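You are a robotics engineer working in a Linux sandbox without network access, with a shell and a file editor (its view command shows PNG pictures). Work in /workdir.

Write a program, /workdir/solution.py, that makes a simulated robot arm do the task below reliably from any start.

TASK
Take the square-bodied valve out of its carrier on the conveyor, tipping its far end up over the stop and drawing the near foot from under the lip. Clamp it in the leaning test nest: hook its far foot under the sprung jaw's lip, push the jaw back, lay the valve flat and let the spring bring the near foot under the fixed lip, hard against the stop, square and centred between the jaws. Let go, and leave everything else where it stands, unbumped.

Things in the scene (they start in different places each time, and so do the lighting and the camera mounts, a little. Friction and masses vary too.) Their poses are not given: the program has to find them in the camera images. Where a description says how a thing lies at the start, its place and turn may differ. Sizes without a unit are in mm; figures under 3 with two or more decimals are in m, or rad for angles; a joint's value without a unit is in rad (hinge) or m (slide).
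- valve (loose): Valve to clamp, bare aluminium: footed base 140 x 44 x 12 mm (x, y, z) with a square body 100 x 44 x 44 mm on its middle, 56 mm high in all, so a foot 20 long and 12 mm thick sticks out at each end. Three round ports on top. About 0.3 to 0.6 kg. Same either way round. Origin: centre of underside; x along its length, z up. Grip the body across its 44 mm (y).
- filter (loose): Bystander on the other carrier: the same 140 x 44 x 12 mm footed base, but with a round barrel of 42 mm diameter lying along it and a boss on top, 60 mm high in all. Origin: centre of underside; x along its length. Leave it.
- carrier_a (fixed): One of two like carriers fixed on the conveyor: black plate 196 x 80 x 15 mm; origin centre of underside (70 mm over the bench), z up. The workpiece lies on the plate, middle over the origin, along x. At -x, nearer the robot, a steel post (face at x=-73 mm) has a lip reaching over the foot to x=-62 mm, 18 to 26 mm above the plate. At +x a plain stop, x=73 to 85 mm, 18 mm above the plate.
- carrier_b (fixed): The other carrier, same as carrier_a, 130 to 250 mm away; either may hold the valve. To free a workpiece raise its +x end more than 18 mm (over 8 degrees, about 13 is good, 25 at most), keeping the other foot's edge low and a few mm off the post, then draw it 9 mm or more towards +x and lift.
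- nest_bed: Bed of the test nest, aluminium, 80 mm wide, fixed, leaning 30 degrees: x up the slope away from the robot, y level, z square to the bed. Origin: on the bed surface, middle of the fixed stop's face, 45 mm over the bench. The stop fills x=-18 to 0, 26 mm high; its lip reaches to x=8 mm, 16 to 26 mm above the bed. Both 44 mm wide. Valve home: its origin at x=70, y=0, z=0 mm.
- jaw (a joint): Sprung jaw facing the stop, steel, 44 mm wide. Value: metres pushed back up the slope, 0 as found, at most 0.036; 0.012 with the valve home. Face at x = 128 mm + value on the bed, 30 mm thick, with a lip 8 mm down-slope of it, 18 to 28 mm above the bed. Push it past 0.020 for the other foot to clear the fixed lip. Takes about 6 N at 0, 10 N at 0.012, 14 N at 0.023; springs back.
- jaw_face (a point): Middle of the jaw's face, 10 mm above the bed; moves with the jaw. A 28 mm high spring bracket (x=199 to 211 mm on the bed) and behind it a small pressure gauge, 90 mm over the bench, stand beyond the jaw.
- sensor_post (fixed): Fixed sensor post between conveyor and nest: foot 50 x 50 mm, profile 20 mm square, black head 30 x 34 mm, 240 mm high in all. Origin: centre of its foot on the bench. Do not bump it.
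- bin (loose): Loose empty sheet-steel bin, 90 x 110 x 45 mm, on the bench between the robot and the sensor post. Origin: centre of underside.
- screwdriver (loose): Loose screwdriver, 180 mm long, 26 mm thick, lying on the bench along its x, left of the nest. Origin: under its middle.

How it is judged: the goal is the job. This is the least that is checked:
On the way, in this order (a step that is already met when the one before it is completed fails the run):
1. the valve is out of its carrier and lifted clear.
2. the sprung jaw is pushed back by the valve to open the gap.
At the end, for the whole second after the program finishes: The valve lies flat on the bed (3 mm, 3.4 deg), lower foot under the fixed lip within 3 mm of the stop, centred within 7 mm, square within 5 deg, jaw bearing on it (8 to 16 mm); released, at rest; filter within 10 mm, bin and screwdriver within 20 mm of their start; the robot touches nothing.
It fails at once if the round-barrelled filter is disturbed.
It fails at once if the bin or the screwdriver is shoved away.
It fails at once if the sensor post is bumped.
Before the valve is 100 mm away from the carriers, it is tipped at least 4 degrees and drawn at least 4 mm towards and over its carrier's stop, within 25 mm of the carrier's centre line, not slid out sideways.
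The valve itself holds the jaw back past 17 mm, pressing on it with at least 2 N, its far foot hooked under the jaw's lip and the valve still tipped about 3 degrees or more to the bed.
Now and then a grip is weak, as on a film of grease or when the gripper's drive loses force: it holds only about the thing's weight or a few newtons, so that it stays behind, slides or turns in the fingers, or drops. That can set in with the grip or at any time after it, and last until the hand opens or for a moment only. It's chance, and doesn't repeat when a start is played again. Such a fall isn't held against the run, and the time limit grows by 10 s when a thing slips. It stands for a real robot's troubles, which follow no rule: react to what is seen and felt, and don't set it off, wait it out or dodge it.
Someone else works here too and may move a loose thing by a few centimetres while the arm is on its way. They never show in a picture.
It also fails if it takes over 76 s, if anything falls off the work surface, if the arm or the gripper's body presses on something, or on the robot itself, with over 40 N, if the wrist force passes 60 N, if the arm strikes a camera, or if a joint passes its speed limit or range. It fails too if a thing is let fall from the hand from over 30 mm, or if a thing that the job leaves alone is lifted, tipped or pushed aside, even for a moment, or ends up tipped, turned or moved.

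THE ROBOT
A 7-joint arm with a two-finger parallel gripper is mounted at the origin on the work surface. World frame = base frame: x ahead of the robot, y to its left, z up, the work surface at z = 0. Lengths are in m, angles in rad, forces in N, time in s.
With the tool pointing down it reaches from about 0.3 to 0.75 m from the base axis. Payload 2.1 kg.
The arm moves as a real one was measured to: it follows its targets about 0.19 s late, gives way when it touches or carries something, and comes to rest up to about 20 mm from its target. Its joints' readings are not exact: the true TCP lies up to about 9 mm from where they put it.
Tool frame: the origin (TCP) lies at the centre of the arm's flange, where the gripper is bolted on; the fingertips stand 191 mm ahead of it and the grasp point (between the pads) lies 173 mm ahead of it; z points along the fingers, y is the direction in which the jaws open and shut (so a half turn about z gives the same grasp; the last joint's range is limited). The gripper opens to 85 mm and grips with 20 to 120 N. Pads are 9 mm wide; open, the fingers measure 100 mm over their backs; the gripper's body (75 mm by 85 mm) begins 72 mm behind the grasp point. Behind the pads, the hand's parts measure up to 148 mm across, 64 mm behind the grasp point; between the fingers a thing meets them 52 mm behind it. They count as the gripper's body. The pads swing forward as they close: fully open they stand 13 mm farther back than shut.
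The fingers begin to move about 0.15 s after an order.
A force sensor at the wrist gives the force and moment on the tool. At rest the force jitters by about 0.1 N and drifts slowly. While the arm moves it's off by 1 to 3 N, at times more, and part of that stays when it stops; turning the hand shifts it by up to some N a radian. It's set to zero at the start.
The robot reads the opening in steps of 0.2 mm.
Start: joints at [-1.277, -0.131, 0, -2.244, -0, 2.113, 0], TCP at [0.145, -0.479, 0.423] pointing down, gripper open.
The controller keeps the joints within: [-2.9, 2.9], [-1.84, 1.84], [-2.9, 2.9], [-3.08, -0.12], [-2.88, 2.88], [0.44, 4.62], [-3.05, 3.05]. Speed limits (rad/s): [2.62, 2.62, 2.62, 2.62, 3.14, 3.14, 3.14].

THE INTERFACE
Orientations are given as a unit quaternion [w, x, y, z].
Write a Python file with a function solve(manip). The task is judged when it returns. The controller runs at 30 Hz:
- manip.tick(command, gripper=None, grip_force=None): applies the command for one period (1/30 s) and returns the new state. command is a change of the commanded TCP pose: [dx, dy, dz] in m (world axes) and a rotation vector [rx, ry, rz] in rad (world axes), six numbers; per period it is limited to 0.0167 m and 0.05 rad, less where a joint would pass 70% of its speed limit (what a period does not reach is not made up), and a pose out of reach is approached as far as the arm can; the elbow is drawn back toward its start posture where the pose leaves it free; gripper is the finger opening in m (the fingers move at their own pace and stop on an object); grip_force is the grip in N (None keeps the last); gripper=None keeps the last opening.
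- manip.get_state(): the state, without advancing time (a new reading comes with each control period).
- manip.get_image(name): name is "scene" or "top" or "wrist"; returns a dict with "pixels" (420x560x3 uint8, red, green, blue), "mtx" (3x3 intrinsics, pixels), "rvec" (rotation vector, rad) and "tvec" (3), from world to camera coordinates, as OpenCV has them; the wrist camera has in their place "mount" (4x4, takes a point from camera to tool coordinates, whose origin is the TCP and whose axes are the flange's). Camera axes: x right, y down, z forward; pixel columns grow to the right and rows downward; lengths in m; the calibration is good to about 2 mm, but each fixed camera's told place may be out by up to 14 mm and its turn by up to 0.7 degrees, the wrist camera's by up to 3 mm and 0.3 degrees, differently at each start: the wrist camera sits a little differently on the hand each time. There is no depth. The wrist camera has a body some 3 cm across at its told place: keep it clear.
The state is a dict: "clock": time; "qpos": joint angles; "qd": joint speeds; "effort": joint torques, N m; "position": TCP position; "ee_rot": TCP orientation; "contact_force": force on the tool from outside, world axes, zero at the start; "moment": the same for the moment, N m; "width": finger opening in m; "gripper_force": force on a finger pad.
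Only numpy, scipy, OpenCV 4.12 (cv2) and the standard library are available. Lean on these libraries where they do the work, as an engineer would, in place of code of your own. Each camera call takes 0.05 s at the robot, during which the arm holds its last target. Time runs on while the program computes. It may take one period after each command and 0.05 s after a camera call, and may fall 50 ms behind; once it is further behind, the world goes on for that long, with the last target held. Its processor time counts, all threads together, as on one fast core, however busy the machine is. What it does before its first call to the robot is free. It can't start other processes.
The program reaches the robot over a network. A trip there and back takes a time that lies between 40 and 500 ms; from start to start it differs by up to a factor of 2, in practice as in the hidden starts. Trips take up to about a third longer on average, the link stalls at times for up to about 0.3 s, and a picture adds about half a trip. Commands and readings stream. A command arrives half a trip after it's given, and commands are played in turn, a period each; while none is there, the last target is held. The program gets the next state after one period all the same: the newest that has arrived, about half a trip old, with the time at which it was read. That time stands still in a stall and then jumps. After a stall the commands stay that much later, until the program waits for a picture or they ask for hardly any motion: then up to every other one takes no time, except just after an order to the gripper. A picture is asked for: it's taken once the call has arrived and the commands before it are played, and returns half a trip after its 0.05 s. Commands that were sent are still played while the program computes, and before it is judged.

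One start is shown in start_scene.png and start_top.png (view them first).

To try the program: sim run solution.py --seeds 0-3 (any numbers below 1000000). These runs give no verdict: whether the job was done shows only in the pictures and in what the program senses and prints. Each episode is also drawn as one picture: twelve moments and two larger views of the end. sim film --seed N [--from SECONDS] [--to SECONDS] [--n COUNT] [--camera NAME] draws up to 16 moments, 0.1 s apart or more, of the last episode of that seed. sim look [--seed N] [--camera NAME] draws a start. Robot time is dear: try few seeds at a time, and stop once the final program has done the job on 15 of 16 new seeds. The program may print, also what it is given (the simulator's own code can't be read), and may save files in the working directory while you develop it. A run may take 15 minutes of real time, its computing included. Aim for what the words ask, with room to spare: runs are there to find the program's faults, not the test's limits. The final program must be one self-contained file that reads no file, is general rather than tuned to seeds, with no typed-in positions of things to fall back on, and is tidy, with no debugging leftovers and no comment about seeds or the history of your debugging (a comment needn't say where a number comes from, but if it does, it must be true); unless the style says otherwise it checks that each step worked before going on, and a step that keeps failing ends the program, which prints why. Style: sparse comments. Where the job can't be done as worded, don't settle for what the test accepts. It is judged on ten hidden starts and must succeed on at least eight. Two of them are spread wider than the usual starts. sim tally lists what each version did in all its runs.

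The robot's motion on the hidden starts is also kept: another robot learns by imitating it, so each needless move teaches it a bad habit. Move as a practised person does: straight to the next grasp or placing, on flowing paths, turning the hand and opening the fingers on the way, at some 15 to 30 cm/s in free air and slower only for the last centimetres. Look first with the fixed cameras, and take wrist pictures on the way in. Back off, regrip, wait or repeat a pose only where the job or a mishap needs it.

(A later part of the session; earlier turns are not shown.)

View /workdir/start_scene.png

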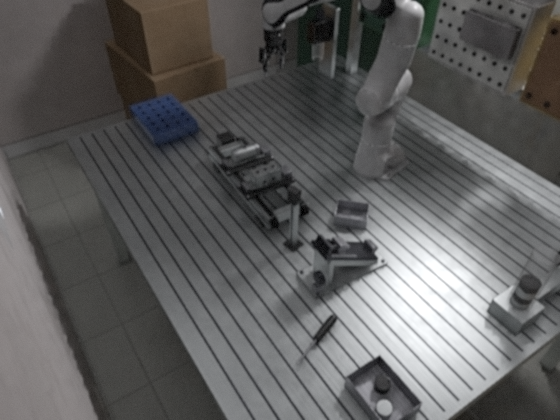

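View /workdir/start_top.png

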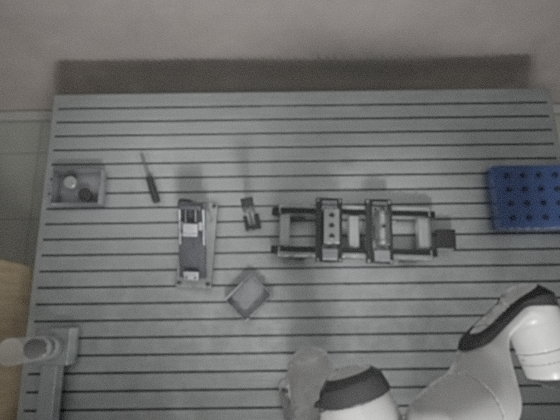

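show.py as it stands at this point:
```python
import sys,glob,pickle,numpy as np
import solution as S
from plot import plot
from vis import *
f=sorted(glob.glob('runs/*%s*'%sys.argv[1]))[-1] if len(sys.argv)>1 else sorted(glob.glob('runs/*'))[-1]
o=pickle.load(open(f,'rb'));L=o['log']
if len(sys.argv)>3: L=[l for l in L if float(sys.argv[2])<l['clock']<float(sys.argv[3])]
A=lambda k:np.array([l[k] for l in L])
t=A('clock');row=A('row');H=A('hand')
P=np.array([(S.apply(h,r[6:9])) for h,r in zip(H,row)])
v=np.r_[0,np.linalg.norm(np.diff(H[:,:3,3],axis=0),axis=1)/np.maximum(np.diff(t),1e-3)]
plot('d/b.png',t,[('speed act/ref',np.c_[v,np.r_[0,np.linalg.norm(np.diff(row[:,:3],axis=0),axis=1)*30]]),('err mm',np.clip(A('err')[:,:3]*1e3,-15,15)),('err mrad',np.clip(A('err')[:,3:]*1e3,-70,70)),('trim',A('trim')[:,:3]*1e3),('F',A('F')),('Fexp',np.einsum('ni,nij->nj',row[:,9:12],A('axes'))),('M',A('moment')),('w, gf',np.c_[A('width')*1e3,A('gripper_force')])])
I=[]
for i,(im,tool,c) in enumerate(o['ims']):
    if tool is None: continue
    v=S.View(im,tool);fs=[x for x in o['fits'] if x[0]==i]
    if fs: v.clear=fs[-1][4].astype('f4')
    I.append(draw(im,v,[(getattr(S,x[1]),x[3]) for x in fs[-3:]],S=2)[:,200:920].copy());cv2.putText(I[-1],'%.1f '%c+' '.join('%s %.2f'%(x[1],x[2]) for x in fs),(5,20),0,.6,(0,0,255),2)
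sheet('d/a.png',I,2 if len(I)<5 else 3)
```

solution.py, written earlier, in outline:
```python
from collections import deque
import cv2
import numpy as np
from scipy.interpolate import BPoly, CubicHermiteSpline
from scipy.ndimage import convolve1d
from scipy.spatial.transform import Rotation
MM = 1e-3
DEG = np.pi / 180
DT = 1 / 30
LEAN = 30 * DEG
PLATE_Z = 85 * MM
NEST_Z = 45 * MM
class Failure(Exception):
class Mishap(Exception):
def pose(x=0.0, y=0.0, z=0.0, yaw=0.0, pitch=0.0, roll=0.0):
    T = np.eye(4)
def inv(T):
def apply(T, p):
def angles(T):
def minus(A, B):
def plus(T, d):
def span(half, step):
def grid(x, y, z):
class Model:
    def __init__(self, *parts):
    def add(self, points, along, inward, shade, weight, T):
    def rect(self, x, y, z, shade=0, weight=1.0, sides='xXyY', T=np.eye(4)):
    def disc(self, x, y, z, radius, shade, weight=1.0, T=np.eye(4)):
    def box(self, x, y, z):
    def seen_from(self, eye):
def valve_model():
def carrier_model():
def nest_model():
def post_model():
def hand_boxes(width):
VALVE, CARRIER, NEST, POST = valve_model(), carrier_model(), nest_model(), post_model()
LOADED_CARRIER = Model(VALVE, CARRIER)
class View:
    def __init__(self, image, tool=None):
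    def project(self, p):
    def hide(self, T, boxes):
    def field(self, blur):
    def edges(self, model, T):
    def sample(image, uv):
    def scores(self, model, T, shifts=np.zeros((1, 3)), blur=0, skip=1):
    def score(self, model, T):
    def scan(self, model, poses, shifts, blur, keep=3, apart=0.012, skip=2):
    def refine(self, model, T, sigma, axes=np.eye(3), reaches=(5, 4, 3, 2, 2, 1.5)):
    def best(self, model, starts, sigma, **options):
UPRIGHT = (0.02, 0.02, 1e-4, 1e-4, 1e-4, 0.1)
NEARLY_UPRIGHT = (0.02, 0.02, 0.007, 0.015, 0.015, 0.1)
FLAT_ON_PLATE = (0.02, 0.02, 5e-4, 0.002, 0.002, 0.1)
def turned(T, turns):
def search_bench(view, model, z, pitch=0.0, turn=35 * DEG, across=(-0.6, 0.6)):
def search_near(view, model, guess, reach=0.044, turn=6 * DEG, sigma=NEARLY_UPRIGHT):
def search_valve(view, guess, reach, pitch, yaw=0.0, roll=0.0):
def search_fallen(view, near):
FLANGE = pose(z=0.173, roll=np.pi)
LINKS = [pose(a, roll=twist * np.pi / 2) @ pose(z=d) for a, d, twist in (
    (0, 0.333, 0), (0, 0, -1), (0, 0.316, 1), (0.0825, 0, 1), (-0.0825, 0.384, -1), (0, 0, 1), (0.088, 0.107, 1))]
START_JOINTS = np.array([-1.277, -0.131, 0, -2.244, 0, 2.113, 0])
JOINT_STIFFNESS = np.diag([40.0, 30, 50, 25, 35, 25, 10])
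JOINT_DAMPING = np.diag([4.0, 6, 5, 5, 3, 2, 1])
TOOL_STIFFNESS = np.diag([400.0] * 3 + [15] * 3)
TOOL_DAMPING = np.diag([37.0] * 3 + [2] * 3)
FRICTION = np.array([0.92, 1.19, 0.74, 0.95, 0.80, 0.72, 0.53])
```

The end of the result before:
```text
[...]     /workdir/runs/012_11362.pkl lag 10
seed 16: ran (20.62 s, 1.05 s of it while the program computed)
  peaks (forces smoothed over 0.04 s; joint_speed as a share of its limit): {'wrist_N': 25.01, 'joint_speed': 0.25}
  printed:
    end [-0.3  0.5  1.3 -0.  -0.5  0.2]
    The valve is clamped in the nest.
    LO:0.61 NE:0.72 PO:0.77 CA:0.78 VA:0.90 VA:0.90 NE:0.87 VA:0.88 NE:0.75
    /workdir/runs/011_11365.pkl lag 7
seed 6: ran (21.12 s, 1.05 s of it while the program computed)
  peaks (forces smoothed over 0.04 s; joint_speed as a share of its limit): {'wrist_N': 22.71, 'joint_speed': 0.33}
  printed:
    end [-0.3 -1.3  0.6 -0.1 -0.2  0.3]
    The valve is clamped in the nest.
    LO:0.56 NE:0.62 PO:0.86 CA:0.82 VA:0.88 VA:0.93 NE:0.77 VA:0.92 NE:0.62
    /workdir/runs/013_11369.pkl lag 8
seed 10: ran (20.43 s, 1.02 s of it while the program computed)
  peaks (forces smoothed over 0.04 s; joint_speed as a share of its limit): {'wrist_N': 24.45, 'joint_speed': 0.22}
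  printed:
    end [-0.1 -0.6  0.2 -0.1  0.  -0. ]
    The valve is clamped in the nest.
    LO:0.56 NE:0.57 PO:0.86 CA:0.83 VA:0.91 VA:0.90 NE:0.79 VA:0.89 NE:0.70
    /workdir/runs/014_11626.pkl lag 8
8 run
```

```bash
cd /workdir; cat > st.py <<'E'
import pickle,glob,sys
from solution import *
np.set_printoptions(precision=1,suppress=True,linewidth=220)
for f in sorted(glob.glob('runs/*'))[int(sys.argv[1]):]:
    o=pickle.load(open(f,'rb'));L=o['log'];A=lambda k:np.array([l[k] for l in L])
    gf=A('gripper_force');i=np.where(gf>50)[0];row=A('row');e=A('err');F=A('F')
    pl=(row[:,14]<.01)&(row[:,15]==0)&(row[:,13]>.99);bed=row[:,15]<-.9
    X=[x for x in o['fits']];va=[x for x in X if x[1]=='VALVE'];ne=[x for x in X if x[1]=='NEST']
    held0=inv(L[i[0]]['hand'])@va[0][3];held1=inv(o['ims'][2][1]@inv(FLANGE))@va[1][3]
    post=[x for x in X if x[1]=='POST'][0][3][:3,3];H=A('hand')[:,:3,3];d=np.abs(H[:,1]-post[1])
    print(f[5:8],'gf',gf[i[2]:i[-2]].min().round(),'plate ez',(np.array([e[pl,2].min(),e[pl,2].max()])*1e3),'bed ex',np.array([e[bed,0].min(),e[bed,0].max()])*1e3,'ez',np.array([e[bed,2].min(),e[bed,2].max()])*1e3,'ep',(abs(e[bed,4]).max()*1e3).round(),'dheld',minus(held1,held0)*1e3,'dnest',minus(ne[1][3],ne[0][3])[[0,1,5]]*1e3,'zpost',H[d<.06,2].min().round(3),'q',abs(A('qpos')[:,4:]).max(0))
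E
python3 st.py 3
cat > fault.py <<'E'


class Loose:
    def __init__(self, manip, plan):
        self.m, self.plan, self.n, self.on, self.done = manip, plan, None, False, False
    def get_state(self): return self.m.get_state()
    def get_image(self, n): return self.m.get_image(n)
    def tick(self, c, gripper=None, grip_force=None):
        step, after, width, length = self.plan
        if self.n is None and STEP[0] == step: self.n = 0
        if self.n is not None and not self.done:
            self.n += 1
            if self.n == after: gripper, self.on = width, True
            elif self.on and gripper == OPEN: self.done = True
            elif self.on and self.n == after + length: gripper, self.done = 0.0, True
        return self.m.tick(c, gripper=gripper, grip_force=grip_force)
STEP = [None]
def _named(name):
    f = getattr(Job, name)
    def g(self, *a):
        STEP[0] = name; print('  >', name, round(self.arm.state['clock'], 1), end=';'); return f(self, *a)
    setattr(Job, name, g)
for _n in 'grasp carry_to_nest look_at_nest hook push_jaw lay_flat withdraw put_down look_again seek_fallen'.split(): _named(_n)
_solve2 = solve
def solve(manip): _solve2(Loose(manip, PLAN))
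E
cat > fr.sh <<'E'
# seed plan
cat dev.py fault.py > f_$1.py; echo "PLAN = $2" >> f_$1.py; sim run f_$1.py --seeds $1; rm f_$1.py
E
sh fr.sh 7 "('carry_to_nest',1,0.0437,9999)"; python3 show.py
```

View /workdir/d/b.png

View /workdir/d/a.png

```text
003 gf 112.0 plate ez [-0.7 -0. ] bed ex [-1.9  2.2] ez [-1.6  0.9] ep 30.0 dheld [ 1.   1.6  0.9 -5.3 -5.4 -2.7] dnest [ 6.3  8.9 18.6] zpost 0.33 q [0.4 3.  0.6]
004 gf 112.0 plate ez [-0.9  0.1] bed ex [-0.8  4.2] ez [-3.   0.8] ep 21.0 dheld [-0.1  1.8 -0.6 -1.9 -4.4  1.7] dnest [19.   2.4 34.2] zpost 0.32 q [0.5 2.8 1.1]
005 gf 111.0 plate ez [-0.5  0.7] bed ex [-1.   3.1] ez [-1.6  0.9] ep 7.0 dheld [ 0.6  2.   0.5 -1.  -4.8  2. ] dnest [ 6.5  3.4 24.2] zpost 0.316 q [0.6 2.8 1. ]
006 gf 112.0 plate ez [-1.6  0.3] bed ex [-5.3  5.4] ez [-2.5  1.4] ep 25.0 dheld [ 0.9  3.1  0.2  4.7 -0.8  1.7] dnest [-4.5 -3.4 13.8] zpost 0.321 q [0.6 2.8 1.1]
007 gf 111.0 plate ez [-0.1  0.4] bed ex [-6.   4.4] ez [-1.8  1.1] ep 15.0 dheld [ 0.1  1.8  0.8 -1.5  3.2 -1.6] dnest [ -7.8 -13.   28.6] zpost 0.301 q [0.7 2.9 1.2]
008 gf 111.0 plate ez [-0.5  0.1] bed ex [-3.7  2.8] ez [-2.2  1.4] ep 18.0 dheld [ 0.2  0.8  0.4 -0.5 -4.1  1.2] dnest [26.2 -4.6 36.4] zpost 0.32 q [0.4 3.  0.6]
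009 gf 112.0 plate ez [0.2 1.1] bed ex [-3.1  3. ] ez [-0.9  1. ] ep 14.0 dheld [ 0.5 -0.   0.5 -1.7  3.4 -3. ] dnest [ 18.5 -20.7  14.9] zpost 0.306 q [0.8 2.9 1.4]
010 gf 108.0 plate ez [-0.3  2.9] bed ex [-3.4  2.4] ez [-3.6  1.2] ep 11.0 dheld [-2.9  2.2 -1.1 -0.9 49.8  0.5] dnest [ 6.  -5.4 37. ] zpost 0.313 q [0.5 3.  0.8]
011 gf 112.0 plate ez [-0.3  0.5] bed ex [-4.4  4.4] ez [-2.  1.] ep 19.0 dheld [ 1.2  1.6  0.6  2.9 -1.9 -1.5] dnest [15.9 12.6 24. ] zpost 0.32 q [0.8 2.7 1.5]
012 gf 111.0 plate ez [-0.9  0.1] bed ex [-2.8  2.1] ez [-1.2  1.7] ep 8.0 dheld [ 0.1  2.3  0.6 -0.1 -2.5 -1.4] dnest [13.9 -1.  15.5] zpost 0.308 q [0.3 3.  0.5]
013 gf 107.0 plate ez [-0.   0.6] bed ex [-8.9  5.5] ez [-2.8  0.5] ep 13.0 dheld [-1.2  2.9 -1.9 -0.8 45.5  2.1] dnest [12.1  5.3  6.2] zpost 0.298 q [0.9 2.9 1.2]
014 gf 111.0 plate ez [-1.  -0.2] bed ex [-2.5  1.5] ez [-1.3  0.3] ep 12.0 dheld [-0.2  1.2  1.1 -1.9  0.9 -3. ] dnest [10.3 -4.8 18.9] zpost 0.326 q [0.6 2.9 0.9]
seed 7: ran (29.32 s, 3.74 s of it while the program computed)
  peaks (forces smoothed over 0.04 s; joint_speed as a share of its limit): {'wrist_N': 14.18, 'joint_speed': 0.62}
  printed:
      > grasp 4.3;  > carry_to_nest 6.1;  > look_at_nest 10.8;  > hook 11.1;  > push_jaw 13.1;Mishap at 14.8 s: the valve is not holding the jaw back.
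      > put_down 14.8;  > look_again 18.3;  > seek_fallen 18.7;  > look_again 27.3;Stopped: the valve was lost and is not to be seen with its ports upwards.
    LO:0.63 NE:0.70 PO:0.87 CA:0.84 VA:0.87 VA:0.93 NE:0.90 VA:0.38 VA:0.33 VA:0.29 VA:0.30 VA:0.38 VA:0.41 VA:0.40 VA:0.35 VA:0.45 VA:0.43 VA:0.42 VA:0.36 VA:0.36 VA:0.36 VA:0.33 VA:0.61 VA:0.21 VA:0.25
    /workdir/runs/015_17298.pkl lag 9
seed 7 drawn, picture: /workdir/pics/film_19_7.png
1 run
```

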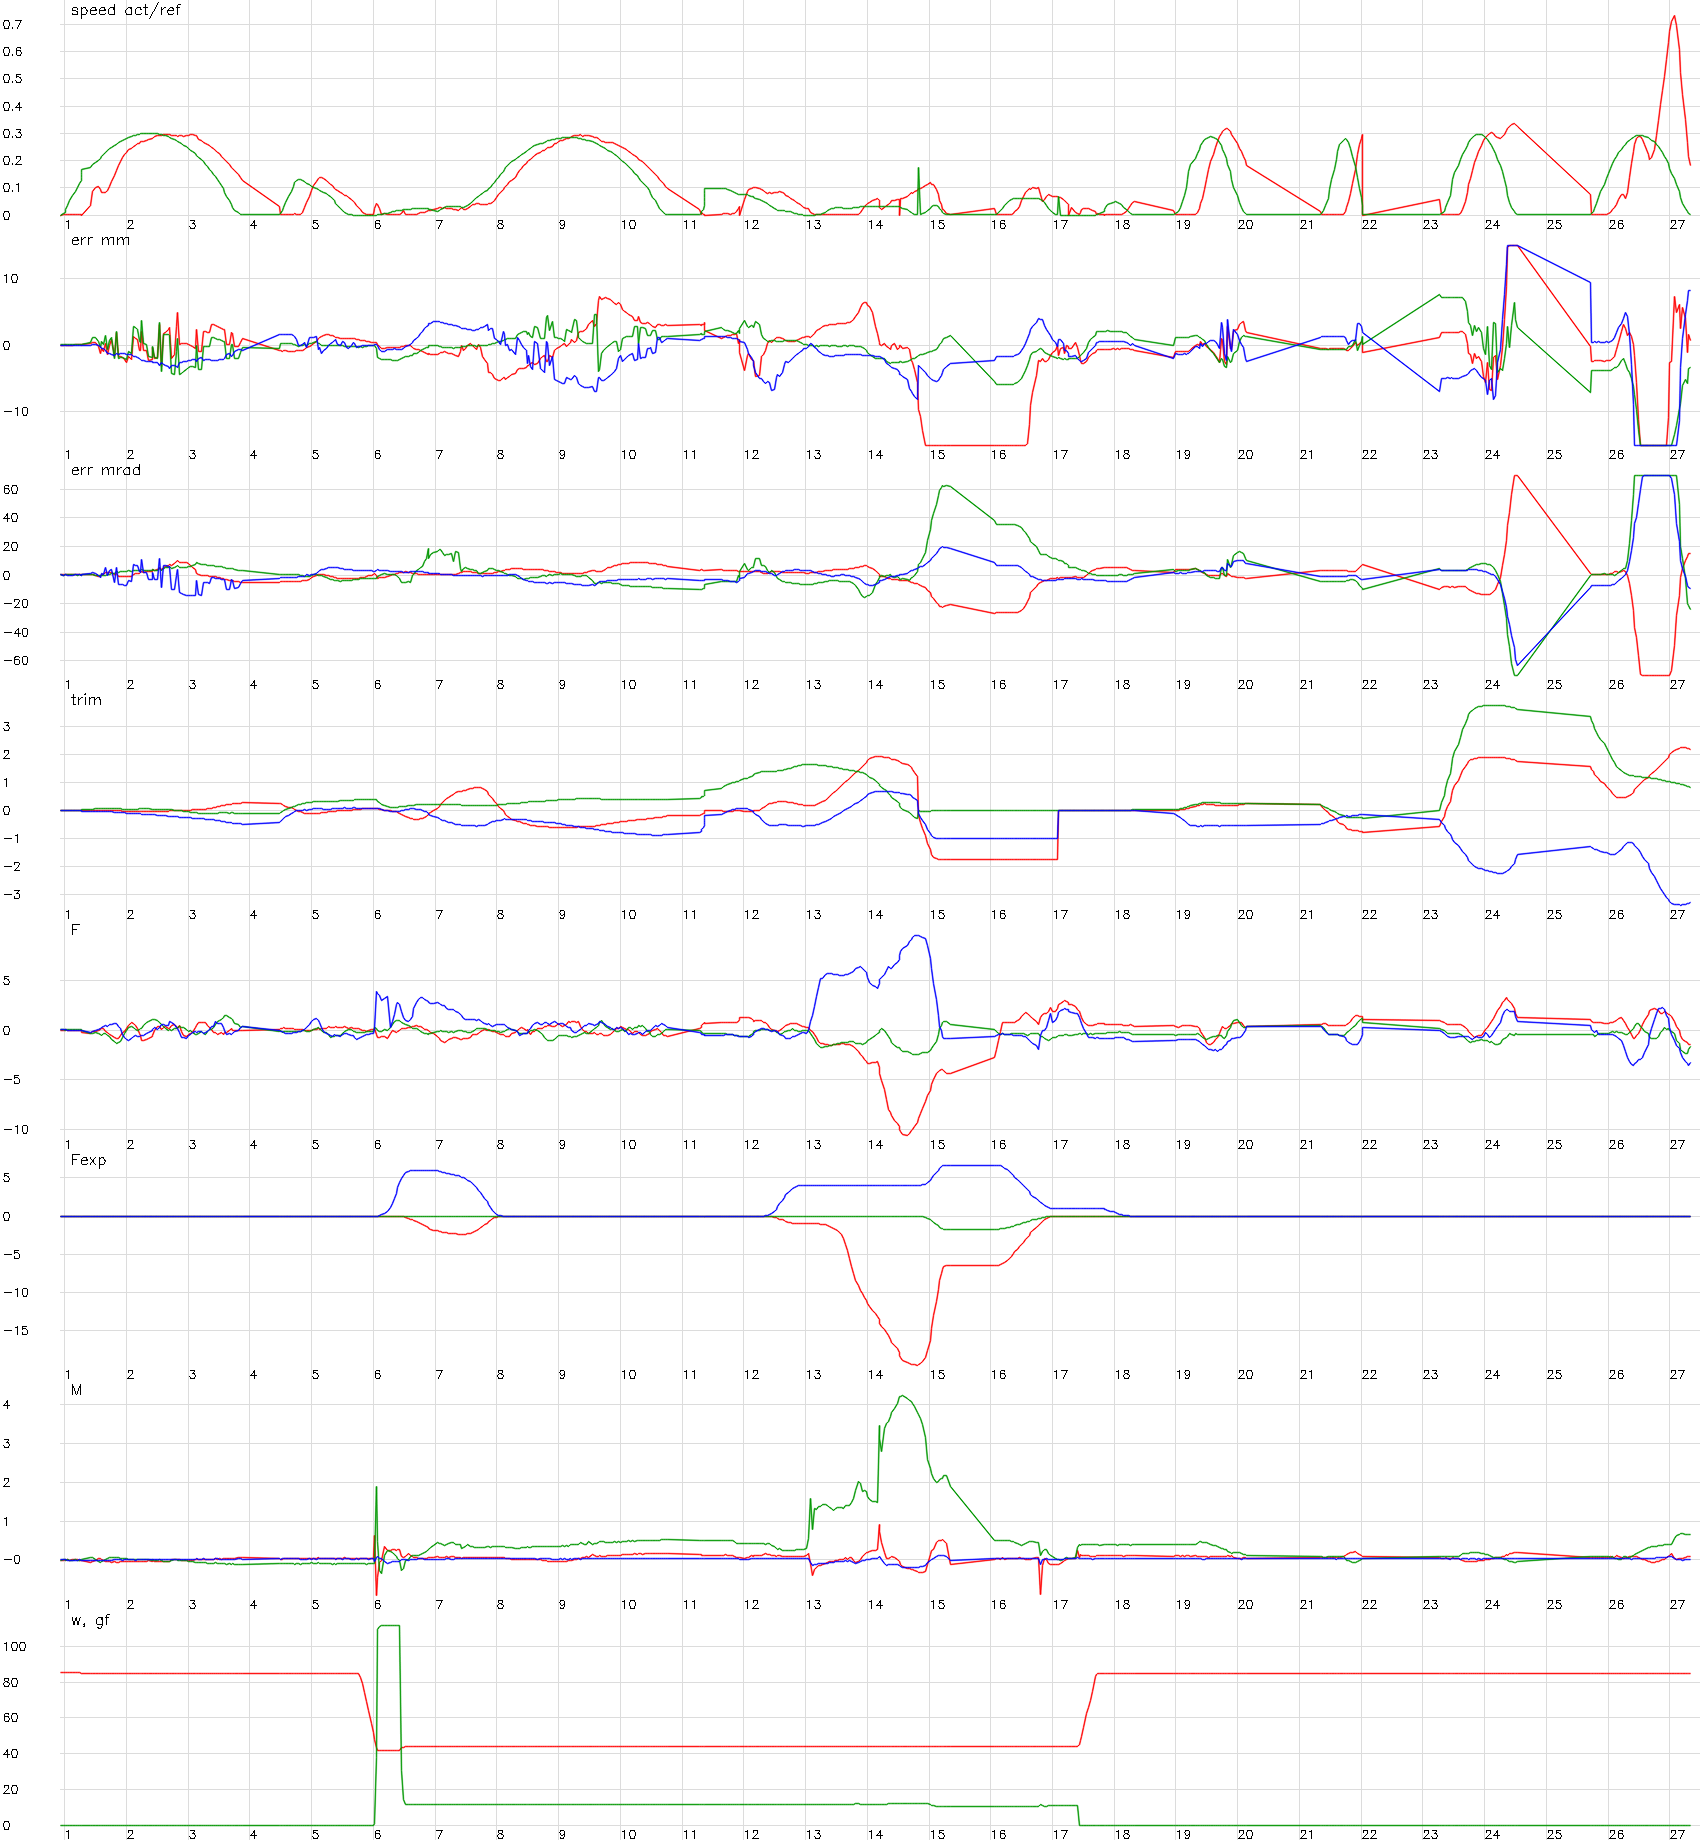

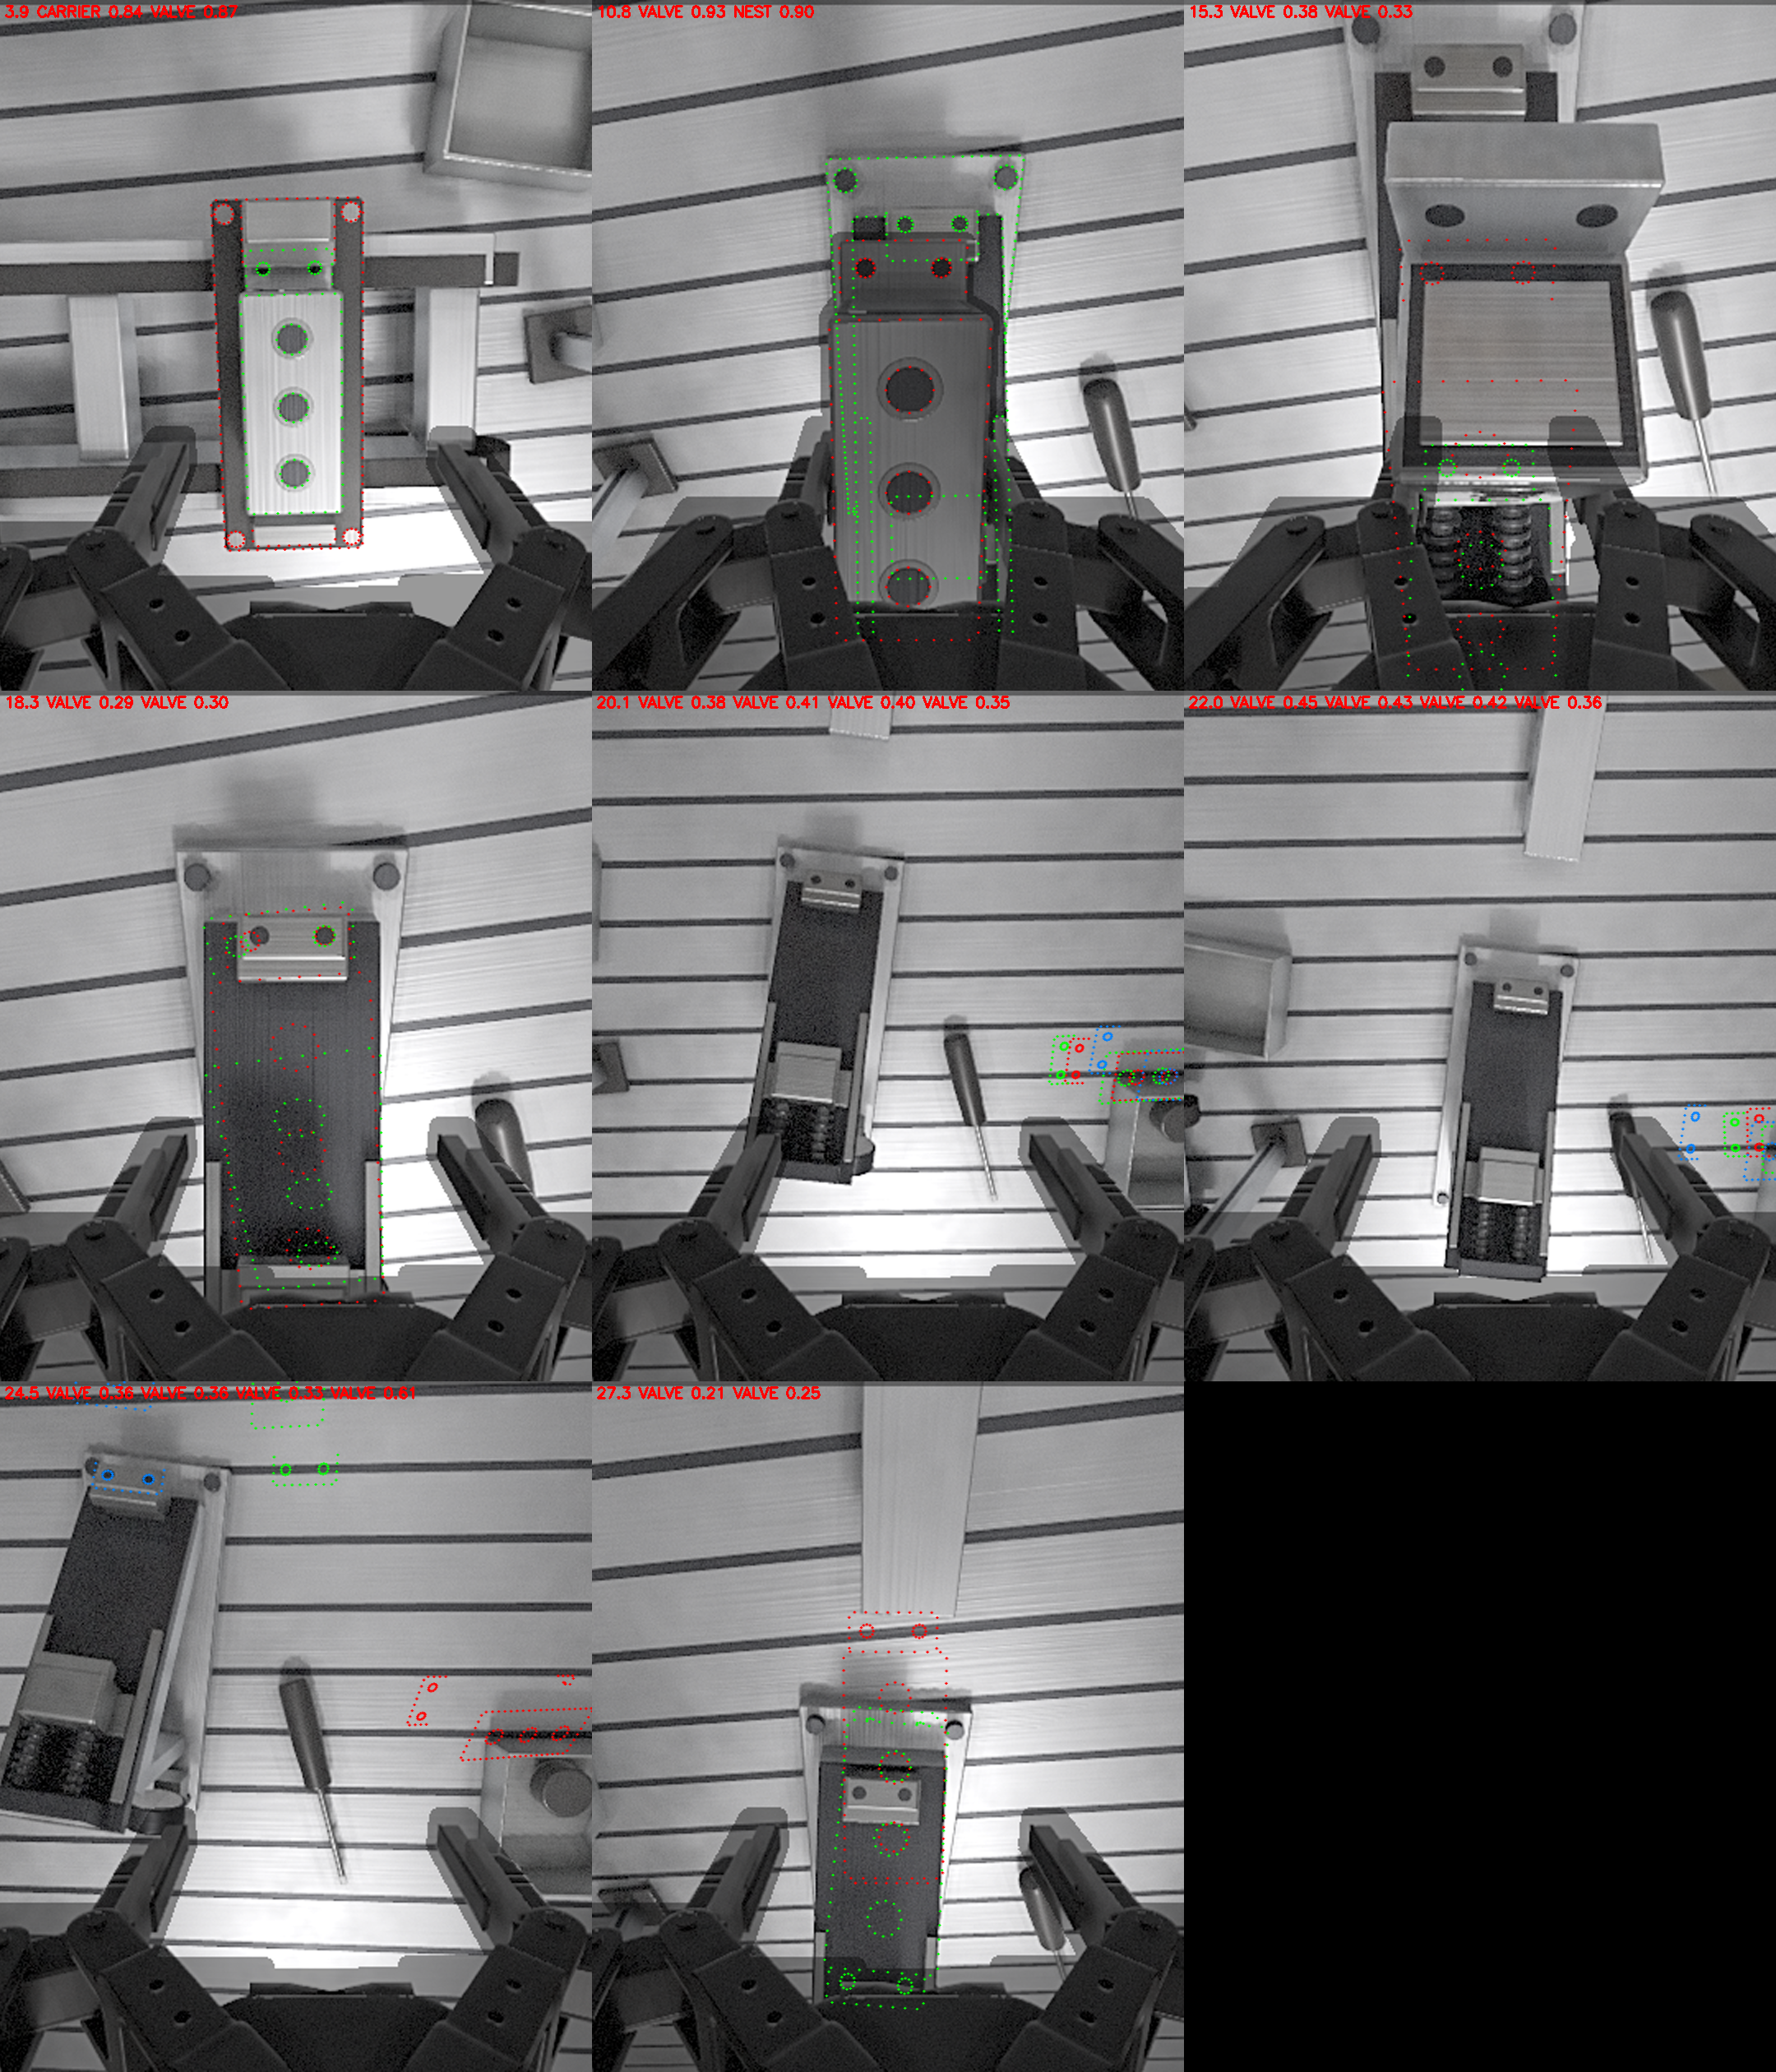

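```bash
cd /workdir; python3 show.py 013_; cp d/b.png d/c.png; python3 show.py 010_ 5 12; python3 -c "
import cv2,numpy as np
a=cv2.imread('d/c.png');b=cv2.imread('d/b.png')
cv2.imwrite('d/b.png',np.vstack([a[230:460],a[920:1150],a[1380:],b[230:460],b[920:1150],b[1380:]]))"
```

View /workdir/d/b.png

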